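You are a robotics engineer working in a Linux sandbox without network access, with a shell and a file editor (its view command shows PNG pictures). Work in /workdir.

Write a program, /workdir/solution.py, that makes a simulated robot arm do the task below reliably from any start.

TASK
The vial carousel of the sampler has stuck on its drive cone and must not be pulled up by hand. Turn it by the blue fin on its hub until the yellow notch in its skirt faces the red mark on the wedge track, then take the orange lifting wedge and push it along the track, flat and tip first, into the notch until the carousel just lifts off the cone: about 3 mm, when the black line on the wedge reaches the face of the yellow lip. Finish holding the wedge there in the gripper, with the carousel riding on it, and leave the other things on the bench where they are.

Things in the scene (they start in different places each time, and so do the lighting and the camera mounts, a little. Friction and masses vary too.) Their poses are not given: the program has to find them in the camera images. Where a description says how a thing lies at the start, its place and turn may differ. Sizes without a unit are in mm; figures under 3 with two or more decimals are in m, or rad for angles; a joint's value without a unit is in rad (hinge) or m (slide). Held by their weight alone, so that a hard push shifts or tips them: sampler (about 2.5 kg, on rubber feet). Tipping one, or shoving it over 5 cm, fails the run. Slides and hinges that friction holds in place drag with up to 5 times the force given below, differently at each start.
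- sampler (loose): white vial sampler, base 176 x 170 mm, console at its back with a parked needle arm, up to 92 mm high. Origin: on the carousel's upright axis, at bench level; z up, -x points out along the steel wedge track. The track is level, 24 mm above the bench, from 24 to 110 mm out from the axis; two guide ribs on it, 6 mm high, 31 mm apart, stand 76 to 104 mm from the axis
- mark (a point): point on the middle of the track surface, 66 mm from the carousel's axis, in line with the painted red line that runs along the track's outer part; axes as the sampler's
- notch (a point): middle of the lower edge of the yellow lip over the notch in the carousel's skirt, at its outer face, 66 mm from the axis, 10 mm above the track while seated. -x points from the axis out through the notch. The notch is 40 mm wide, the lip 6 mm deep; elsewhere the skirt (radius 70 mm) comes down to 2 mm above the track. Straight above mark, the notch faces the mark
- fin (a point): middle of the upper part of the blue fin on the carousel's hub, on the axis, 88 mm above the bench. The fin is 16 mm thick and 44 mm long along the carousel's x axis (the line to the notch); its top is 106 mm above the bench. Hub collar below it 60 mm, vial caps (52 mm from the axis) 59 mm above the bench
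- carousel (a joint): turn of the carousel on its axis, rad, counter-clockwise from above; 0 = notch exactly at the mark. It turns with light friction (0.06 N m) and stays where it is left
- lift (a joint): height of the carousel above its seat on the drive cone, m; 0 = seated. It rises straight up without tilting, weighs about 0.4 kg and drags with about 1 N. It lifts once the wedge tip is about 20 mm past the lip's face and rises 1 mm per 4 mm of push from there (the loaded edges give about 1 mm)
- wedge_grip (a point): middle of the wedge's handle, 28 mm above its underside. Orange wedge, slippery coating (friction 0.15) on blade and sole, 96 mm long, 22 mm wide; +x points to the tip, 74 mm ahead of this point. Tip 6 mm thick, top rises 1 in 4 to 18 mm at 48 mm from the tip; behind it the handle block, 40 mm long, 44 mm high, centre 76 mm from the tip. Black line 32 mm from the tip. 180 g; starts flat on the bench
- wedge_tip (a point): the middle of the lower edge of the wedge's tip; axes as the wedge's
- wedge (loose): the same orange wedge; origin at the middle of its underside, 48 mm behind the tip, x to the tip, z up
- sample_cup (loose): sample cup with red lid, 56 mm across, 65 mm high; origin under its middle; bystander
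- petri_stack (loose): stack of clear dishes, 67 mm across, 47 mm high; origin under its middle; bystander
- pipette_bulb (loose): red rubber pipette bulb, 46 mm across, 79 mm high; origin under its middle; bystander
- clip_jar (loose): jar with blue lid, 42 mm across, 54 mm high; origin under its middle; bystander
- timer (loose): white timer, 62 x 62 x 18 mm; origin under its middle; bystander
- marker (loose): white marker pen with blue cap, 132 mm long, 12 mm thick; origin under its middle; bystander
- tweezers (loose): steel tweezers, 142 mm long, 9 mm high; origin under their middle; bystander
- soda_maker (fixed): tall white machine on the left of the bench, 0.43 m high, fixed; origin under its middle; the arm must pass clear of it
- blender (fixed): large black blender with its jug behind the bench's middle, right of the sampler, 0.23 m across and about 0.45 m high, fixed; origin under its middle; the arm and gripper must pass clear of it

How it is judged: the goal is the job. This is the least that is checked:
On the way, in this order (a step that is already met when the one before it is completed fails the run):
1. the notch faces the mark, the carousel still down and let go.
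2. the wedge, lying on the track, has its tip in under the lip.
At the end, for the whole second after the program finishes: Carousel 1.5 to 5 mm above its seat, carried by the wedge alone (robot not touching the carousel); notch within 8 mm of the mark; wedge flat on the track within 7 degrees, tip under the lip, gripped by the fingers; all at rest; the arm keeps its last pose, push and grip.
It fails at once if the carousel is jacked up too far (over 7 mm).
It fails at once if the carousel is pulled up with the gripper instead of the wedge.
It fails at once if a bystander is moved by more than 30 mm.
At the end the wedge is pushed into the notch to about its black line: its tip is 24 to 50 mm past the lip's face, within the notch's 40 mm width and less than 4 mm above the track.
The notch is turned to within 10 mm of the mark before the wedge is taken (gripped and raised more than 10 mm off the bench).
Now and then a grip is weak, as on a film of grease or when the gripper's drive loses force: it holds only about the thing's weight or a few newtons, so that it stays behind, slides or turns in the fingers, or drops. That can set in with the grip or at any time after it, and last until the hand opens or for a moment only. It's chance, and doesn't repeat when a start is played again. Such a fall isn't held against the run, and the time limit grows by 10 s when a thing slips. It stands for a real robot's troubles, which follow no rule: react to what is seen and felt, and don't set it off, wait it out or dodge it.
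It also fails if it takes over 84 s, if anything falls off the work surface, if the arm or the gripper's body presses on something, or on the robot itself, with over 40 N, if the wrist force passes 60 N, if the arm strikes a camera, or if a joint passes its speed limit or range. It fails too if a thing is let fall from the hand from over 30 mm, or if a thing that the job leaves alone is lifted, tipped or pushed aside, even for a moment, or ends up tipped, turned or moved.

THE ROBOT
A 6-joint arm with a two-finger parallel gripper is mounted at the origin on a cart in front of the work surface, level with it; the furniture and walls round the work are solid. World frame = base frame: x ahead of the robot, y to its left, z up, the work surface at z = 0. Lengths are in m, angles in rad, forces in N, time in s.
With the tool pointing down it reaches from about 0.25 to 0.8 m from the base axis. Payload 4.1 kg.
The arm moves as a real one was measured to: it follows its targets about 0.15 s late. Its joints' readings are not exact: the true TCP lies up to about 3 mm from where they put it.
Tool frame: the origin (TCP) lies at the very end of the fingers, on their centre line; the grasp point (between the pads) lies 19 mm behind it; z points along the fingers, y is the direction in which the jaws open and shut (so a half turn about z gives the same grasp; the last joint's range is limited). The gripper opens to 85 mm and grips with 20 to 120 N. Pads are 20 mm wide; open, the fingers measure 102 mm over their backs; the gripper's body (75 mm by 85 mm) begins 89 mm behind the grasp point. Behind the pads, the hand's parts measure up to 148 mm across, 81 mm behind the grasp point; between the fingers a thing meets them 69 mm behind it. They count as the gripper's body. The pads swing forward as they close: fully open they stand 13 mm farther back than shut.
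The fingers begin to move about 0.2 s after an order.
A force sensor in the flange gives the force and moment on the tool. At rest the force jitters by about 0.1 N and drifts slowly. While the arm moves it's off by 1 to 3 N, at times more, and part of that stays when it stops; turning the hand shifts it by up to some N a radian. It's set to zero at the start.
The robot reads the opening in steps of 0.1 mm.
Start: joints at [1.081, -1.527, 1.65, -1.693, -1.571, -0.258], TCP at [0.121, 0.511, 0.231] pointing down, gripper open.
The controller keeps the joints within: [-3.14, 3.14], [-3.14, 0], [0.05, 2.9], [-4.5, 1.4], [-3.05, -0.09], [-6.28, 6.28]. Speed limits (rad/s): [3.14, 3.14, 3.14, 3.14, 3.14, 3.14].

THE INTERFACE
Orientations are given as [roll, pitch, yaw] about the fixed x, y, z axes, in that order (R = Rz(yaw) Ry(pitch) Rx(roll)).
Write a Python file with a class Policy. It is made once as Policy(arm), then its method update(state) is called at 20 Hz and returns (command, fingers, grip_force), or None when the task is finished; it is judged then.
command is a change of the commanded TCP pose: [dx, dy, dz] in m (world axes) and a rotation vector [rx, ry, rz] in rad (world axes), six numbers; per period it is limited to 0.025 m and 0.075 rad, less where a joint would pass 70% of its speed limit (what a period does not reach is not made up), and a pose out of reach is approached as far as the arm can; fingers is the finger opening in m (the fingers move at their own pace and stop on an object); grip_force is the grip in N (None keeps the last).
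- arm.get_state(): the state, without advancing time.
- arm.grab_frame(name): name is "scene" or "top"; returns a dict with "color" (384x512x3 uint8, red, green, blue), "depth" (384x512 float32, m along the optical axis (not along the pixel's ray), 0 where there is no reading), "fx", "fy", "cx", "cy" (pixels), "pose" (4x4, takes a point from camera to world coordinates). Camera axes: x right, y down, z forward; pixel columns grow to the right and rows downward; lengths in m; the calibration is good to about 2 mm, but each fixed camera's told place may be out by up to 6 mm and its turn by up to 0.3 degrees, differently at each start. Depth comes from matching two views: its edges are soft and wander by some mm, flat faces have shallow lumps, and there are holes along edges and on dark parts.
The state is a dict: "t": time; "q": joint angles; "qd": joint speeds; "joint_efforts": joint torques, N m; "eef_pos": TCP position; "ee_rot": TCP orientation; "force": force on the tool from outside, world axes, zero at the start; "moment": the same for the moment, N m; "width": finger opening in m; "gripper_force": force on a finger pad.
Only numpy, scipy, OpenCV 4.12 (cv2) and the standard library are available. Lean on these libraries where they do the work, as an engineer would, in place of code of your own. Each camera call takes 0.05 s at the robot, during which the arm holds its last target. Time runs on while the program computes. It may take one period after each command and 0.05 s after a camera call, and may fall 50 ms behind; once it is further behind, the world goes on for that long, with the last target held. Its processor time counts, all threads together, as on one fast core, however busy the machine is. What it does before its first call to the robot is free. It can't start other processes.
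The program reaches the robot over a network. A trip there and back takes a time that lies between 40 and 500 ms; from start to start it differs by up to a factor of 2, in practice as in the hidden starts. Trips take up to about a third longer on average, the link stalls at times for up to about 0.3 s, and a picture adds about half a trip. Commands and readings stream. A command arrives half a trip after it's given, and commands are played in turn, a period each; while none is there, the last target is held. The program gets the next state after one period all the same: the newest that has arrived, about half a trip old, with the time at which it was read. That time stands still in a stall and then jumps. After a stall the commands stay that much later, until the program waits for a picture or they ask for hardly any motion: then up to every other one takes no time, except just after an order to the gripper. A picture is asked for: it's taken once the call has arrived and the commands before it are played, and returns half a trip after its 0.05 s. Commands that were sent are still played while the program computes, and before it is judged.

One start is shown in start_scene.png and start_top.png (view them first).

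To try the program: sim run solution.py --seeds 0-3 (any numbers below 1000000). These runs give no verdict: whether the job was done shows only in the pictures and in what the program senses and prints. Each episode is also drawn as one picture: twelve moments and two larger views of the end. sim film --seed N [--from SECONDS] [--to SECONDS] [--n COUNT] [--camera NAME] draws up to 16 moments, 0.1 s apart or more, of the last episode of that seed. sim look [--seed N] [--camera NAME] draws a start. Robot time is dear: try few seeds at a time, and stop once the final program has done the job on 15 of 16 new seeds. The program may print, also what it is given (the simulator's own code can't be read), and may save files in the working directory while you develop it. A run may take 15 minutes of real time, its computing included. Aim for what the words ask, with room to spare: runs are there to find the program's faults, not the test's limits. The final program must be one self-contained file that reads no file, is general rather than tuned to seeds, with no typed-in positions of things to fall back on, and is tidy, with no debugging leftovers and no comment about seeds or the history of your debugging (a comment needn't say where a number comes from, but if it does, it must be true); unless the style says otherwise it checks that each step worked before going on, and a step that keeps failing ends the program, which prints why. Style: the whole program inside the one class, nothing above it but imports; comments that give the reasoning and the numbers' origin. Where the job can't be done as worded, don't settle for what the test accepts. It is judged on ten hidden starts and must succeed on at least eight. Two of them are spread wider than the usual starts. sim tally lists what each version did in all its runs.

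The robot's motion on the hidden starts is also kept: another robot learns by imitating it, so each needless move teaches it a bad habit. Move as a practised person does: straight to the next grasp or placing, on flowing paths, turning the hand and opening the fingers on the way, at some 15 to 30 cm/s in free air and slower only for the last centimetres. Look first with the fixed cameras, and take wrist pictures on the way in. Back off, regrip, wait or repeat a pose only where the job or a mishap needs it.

View /workdir/start_scene.png

View /workdir/start_top.png

```bash
cd /workdir; ls -la; sim --help; sim run --help; sim look --help; sim film --help; nproc; python3 -c "import numpy, scipy, cv2; print(numpy.__version__, scipy.__version__, cv2.__version__)"; python3 -c "import matplotlib"
```

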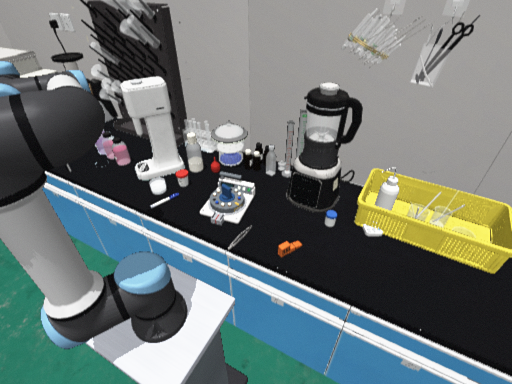

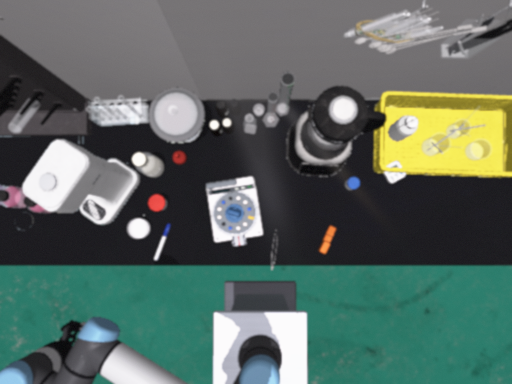

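```text
total 588
drwxr-xr-x  3 agent agent   4096 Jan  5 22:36 .
drwxr-xr-x 23 root  root    4096 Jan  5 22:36 ..
drwxr-xr-x  2 agent agent   4096 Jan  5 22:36 pics
-rw-r--r--  1 agent agent 330068 Jan  1  1970 start_scene.png
-rw-r--r--  1 agent agent 255095 Jan  1  1970 start_top.png
usage: sim [-h] {run,look,film,tally} ...

positional arguments:
  {run,look,film,tally}

options:
  -h, --help            show this help message and exit
usage: sim run [-h] [--seeds SEEDS] [--film] program

positional arguments:
  program

options:
  -h, --help     show this help message and exit
  --seeds SEEDS
  --film
usage: sim look [-h] [--seed SEED] [--camera CAMERA]

options:
  -h, --help       show this help message and exit
  --seed SEED
  --camera CAMERA
usage: sim film [-h] [--seed SEED] [--from START] [--to STOP] [--n N]
                [--camera CAMERA]

options:
  -h, --help       show this help message and exit
  --seed SEED
  --from START
  --to STOP
  --n N
  --camera CAMERA
4
2.3.5 1.16.1 4.12.0
Traceback (most recent call last):
  File "<string>", line 1, in <module>
    import matplotlib
ModuleNotFoundError: No module named 'matplotlib'
```

```bash
cd /workdir; ls pics; mkdir -p data; cat > cap.py <<'E'
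import numpy as np, pickle, time, os
class Policy:
    def __init__(s, arm):
        s.arm=arm
    def update(s, st):
        fr={}
        for n in ('top','scene'):
            fr[n]=[]
            for i in range(4):
                fr[n].append(s.arm.grab_frame(n)); print(n, s.arm.get_state()['t'])
        fr['st']=st
        k=int(abs(fr['top'][0]['pose'][0,3])*1e7)
        pickle.dump(fr,open('data/cap_%d.pkl'%k,'wb'))
        print(k, st)
        for n in ('top','scene'):
            f=fr[n][0]; print(n,f['fx'],f['fy'],f['cx'],f['cy'],f['pose'])
        return None
E
time sim run cap.py --seeds 0-3; ls data pics; sim tally
```

```text
seed 0: ran (3.81 s)
  peaks (forces smoothed over 0.04 s; joint_speed as a share of its limit): {'wrist_N': 0.02, 'joint_speed': 0.0}
  printed:
    top 0.2167
    top 0.5417
    top 0.85
    top 1.175
    scene 1.4833
    scene 1.8
    scene 2.1083
    scene 2.425
    4697416 {'t': 0.0, 'q': array([ 1.080888, -1.527108,  1.649616, -1.6932  , -1.5708  , -0.25812 ]), 'qd': array([ 5.33539853e-04, -2.27684202e-04, -9.48436760e-04, -5.58672044e-04,
           -7.41984129e-04,  2.78461790e-05]), 'joint_efforts': array([ 3.51499658e-02, -2.48605356e+01, -2.29457011e+01, -2.55885003e+00,
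           -2.02706491e-03,  1.71278318e-02]), 'eef_pos': array([0.12060726, 0.51093906, 0.23115494]), 'ee_rot': array([-3.14156957e+00,  1.01808248e-04,  1.33900800e+00]), 'force': array([0., 0., 0.]), 'moment': array([-4.26964389e-05, -6.00752536e-04,  3.63401457e-04]), 'gripper_force': 0.0, 'width': 0.085412}
    top 416.21134459977844 416.21134459977844 253.960304958169 196.29240871602485 [[ 2.68194245e-03 -9.97336420e-01  7.28894524e-02  4.69741661e-01]
     [-9.99995242e-01 -2.78589850e-03 -1.32458598e-03  2.73884391e-02]
     [ 1.52412046e-03 -7.28855532e-02 -9.97339147e-01  1.45181016e+00]
     [ 0.00000000e+00  0.00000000e+00  0.00000000e+00  1.00000000e+00]]
    scene 284.01428527367534 284.01428527367534 253.50563899684653 188.88170465385429 [[ 0.46608448 -0.55000898  0.6930046  -0.22475796]
     [-0.88433411 -0.26588368  0.38374347 -0.43135414]
     [-0.02680374 -0.79170448 -0.61031596  0.75466666]
     [ 0.          0.          0.          1.        ]]
seed 1: ran (2.99 s)
  peaks (forces smoothed over 0.04 s; joint_speed as a share of its limit): {'wrist_N': 0.02, 'joint_speed': 0.0}
  printed:
    top 0.1667
    top 0.375
    top 0.5917
    top 0.8
    scene 1.0083
    scene 1.225
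    scene 1.4333
    scene 1.6417
    4695178 {'t': 0.0, 'q': array([ 1.0809  , -1.527096,  1.649604, -1.693212, -1.5708  , -0.258096]), 'qd': array([-0.00017023,  0.00026842, -0.00079834, -0.00017747,  0.00121638,
            0.00091584]), 'joint_efforts': array([  0.04444877, -24.91676539, -22.92447799,  -2.55248194,
             0.04535757,   0.03990736]), 'eef_pos': array([0.12060527, 0.51094827, 0.23115592]), 'ee_rot': array([-3.14157264e+00,  9.02062690e-05,  1.33899600e+00]), 'force': array([0., 0., 0.]), 'moment': array([0.00696306, 0.00464177, 0.00262376]), 'gripper_force': 0.0, 'width': 0.085412}
    top 416.21134459977844 416.21134459977844 253.960304958169 196.29240871602485 [[-0.01929906 -0.99859362  0.04937939  0.46951789]
     [-0.99980051  0.01902103 -0.00609429  0.01669784]
     [ 0.00514647 -0.04948715 -0.9987615   1.44732641]
     [ 0.          0.          0.          1.        ]]
    scene 284.01428527367534 284.01428527367534 253.50563899684653 188.88170465385429 [[ 0.48027071 -0.53114698  0.69801356 -0.20858686]
     [-0.87711113 -0.2871865   0.38496751 -0.4129693 ]
     [-0.00401426 -0.79712408 -0.60380219  0.7573358 ]
     [ 0.          0.          0.          1.        ]]
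seed 2: ran (3.09 s)
  peaks (forces smoothed over 0.04 s; joint_speed as a share of its limit): {'wrist_N': 0.02, 'joint_speed': 0.0}
  printed:
    top 0.1667
    top 0.3917
    top 0.6167
    top 0.8333
    scene 1.0583
    scene 1.2833
    scene 1.5
    scene 1.7333
    4557898 {'t': 0.0, 'q': array([ 1.080912, -1.527096,  1.649604, -1.6932  , -1.570812, -0.258084]), 'qd': array([-0.00029714, -0.00036698,  0.00071789,  0.00023208,  0.00072325,
           -0.00072048]), 'joint_efforts': array([ 3.53040101e-02, -2.49545637e+01, -2.29473768e+01, -2.55970487e+00,
            1.86384931e-03, -3.09127406e-02]), 'eef_pos': array([0.12060067, 0.51094471, 0.23115472]), 'ee_rot': array([-3.14158118e+00,  1.04871820e-04,  1.33899600e+00]), 'force': array([0., 0., 0.]), 'moment': array([-0.00010689,  0.00101158,  0.00076283]), 'gripper_force': 0.0, 'width': 0.085412}
    top 416.21134459977844 416.21134459977844 253.960304958169 196.29240871602485 [[-0.02939916 -0.99708064  0.07046909  0.45578981]
     [-0.99955562  0.02967294  0.00284119  0.00917328]
     [-0.00492392 -0.07035425 -0.99750992  1.47619538]
     [ 0.          0.          0.          1.        ]]
    scene 284.01428527367534 284.01428527367534 253.50563899684653 188.88170465385429 [[ 0.48125834 -0.53562931  0.693896   -0.22942292]
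     [-0.87657771 -0.29532601  0.37999219 -0.43165411]
     [ 0.00139058 -0.79112817 -0.61164882  0.76325882]
     [ 0.          0.          0.          1.        ]]
seed 3: ran (3.4 s)
  peaks (forces smoothed over 0.04 s; joint_speed as a share of its limit): {'wrist_N': 0.02, 'joint_speed': 0.0}
  printed:
    top 0.2
    top 0.4583
    top 0.725
    top 0.9833
    scene 1.2417
    scene 1.5167
    scene 1.775
    scene 2.0333
    4710401 {'t': 0.0, 'q': array([ 1.080912, -1.527096,  1.649592, -1.6932  , -1.570776, -0.258096]), 'qd': array([-4.64737225e-04,  5.97506786e-04,  1.82092265e-04,  4.34660751e-04,
           -9.44525406e-05, -4.81483670e-04]), 'joint_efforts': array([-5.85588920e-04, -2.50180686e+01, -2.29570373e+01, -2.51159711e+00,
            2.20987247e-02, -6.17373956e-03]), 'eef_pos': array([0.12059288, 0.51095371, 0.23116058]), 'ee_rot': array([-3.14154943e+00,  8.40805070e-05,  1.33900800e+00]), 'force': array([0., 0., 0.]), 'moment': array([-0.00548163,  0.00085857,  0.00417879]), 'gripper_force': 0.0, 'width': 0.085412}
    top 416.21134459977844 416.21134459977844 253.960304958169 196.29240871602485 [[-0.01250854 -0.99830694  0.05680492  0.47104012]
     [-0.99991733  0.01265758  0.00226465  0.00874716]
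     [-0.00297983 -0.0567719  -0.99838273  1.47111229]
     [ 0.          0.          0.          1.        ]]
    scene 284.01428527367534 284.01428527367534 253.50563899684653 188.88170465385429 [[ 0.51130147 -0.51231946  0.68999969 -0.21986994]
     [-0.85911848 -0.32530521  0.39508475 -0.41997798]
     [ 0.02205089 -0.7947989  -0.60647215  0.76752283]
     [ 0.          0.          0.          1.        ]]
4 run
data:
cap_4557898.pkl
cap_4695178.pkl
cap_4697416.pkl
cap_4710401.pkl

pics:
version 1, cap.py: 4 runs, on seeds 0-3; peak wrist force 0 N, highest fall 0 mm, largest shift of a thing to be left alone 0 mm
The program as it stands hasn't run.

real	0m17.317s
user	0m0.035s
sys	0m0.007s
```

```bash
cd /workdir; mv data/cap_4697416.pkl data/s0.pkl; mv data/cap_4695178.pkl data/s1.pkl; mv data/cap_4557898.pkl data/s2.pkl; mv data/cap_4710401.pkl data/s3.pkl
cat > v.py <<'E'
import pickle,numpy as np,cv2
rows=[]
for s in range(4):
    d=pickle.load(open(f'data/s{s}.pkl','rb'))
    rows.append(np.hstack([d['top'][0]['color'],d['scene'][0]['color']]))
cv2.imwrite('a.png',np.vstack([np.hstack(rows[:2]),np.hstack(rows[2:])])[:,:,::-1])
E
python3 v.py; sim look --seed 0; sim look --seed 0 --camera foo; ls pics
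```

View /workdir/a.png

```text
picture: /workdir/pics/look_1.png
look_1.png
refused: cameras: scene, top
```

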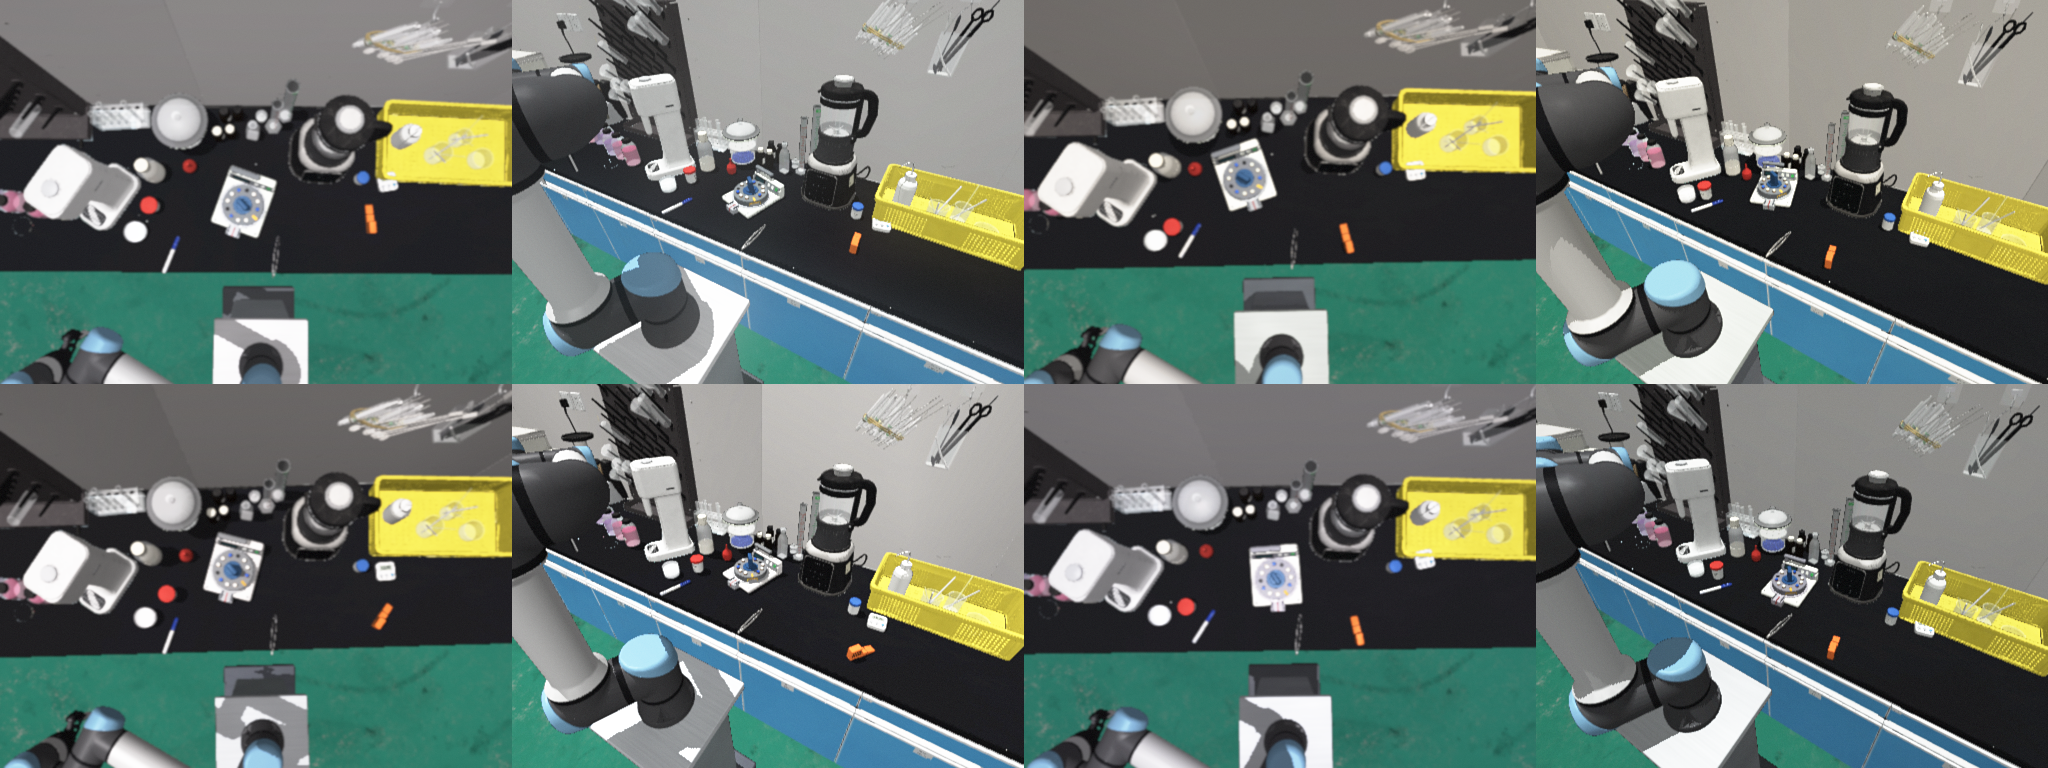

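```bash
cd /workdir; cat > u.py <<'E'
import pickle,numpy as np,cv2
def load(s): return pickle.load(open(f'data/s{s}.pkl','rb'))
def cloud(f):
    v,u=np.mgrid[:384,:512]; d=f['depth']
    P=np.stack([(u-f['cx'])/f['fx']*d,(v-f['cy'])/f['fy']*d,d],-1)
    return P@f['pose'][:3,:3].T+f['pose'][:3,3]
def proj(f,P):
    Q=(np.asarray(P)-f['pose'][:3,3])@f['pose'][:3,:3]
    return np.stack([Q[...,0]/Q[...,2]*f['fx']+f['cx'],Q[...,1]/Q[...,2]*f['fy']+f['cy']],-1)
def crop(im,c,r,k,interp=cv2.INTER_CUBIC):
    u,v=int(c[0]),int(c[1]); return cv2.resize(im[v-r:v+r,u-r:u+r],None,fx=k,fy=k,interpolation=interp)
E
cat > v.py <<'E'
from u import *
C={0:((243,205),(240,193)),1:((221,176),(238,183)),2:((233,186),(240,185)),3:((252,194),(252,195))}
cols=[]
for s in range(4):
    d=load(s); c=[]
    for n,cc in zip(('top','scene'),C[s]):
        f=d[n][0]
        c.append(crop(f['color'][:,:,::-1],cc,42,6))
    for n,cc in zip(('top','scene'),C[s]):
        f=d[n][0]
        z=cloud(f)[...,2]; im=cv2.applyColorMap(np.clip((z+.01)/.12*255,0,255).astype(np.uint8),cv2.COLORMAP_TURBO); im[f['depth']==0]=0
        c.append(crop(im,cc,42,3,cv2.INTER_NEAREST))
    cols.append(np.vstack([c[0],c[1],np.hstack(c[2:])]))
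    for n in ('top','scene'):
        a,b=d[n][:2]; m=(a['depth']>0)&(b['depth']>0)
        print(n,np.std(a['color'].astype(float)-b['color']),np.median(abs(a['depth']-b['depth'])[m]))
cv2.imwrite('a.png',np.hstack(cols))
E
python3 v.py
```

View /workdir/a.png

View /workdir/pics/look_1.png

```text
top 1.2903898112243197 0.0036947727
scene 1.9478690146132571 0.0021610558
top 1.3253410129279448 0.0038472414
scene 2.038615426549963 0.0021194518
top 1.3451525228052759 0.003913343
scene 1.9974788375366328 0.0021880865
top 1.3224349247164857 0.0038622618
scene 2.1144105697920152 0.0021435022
```

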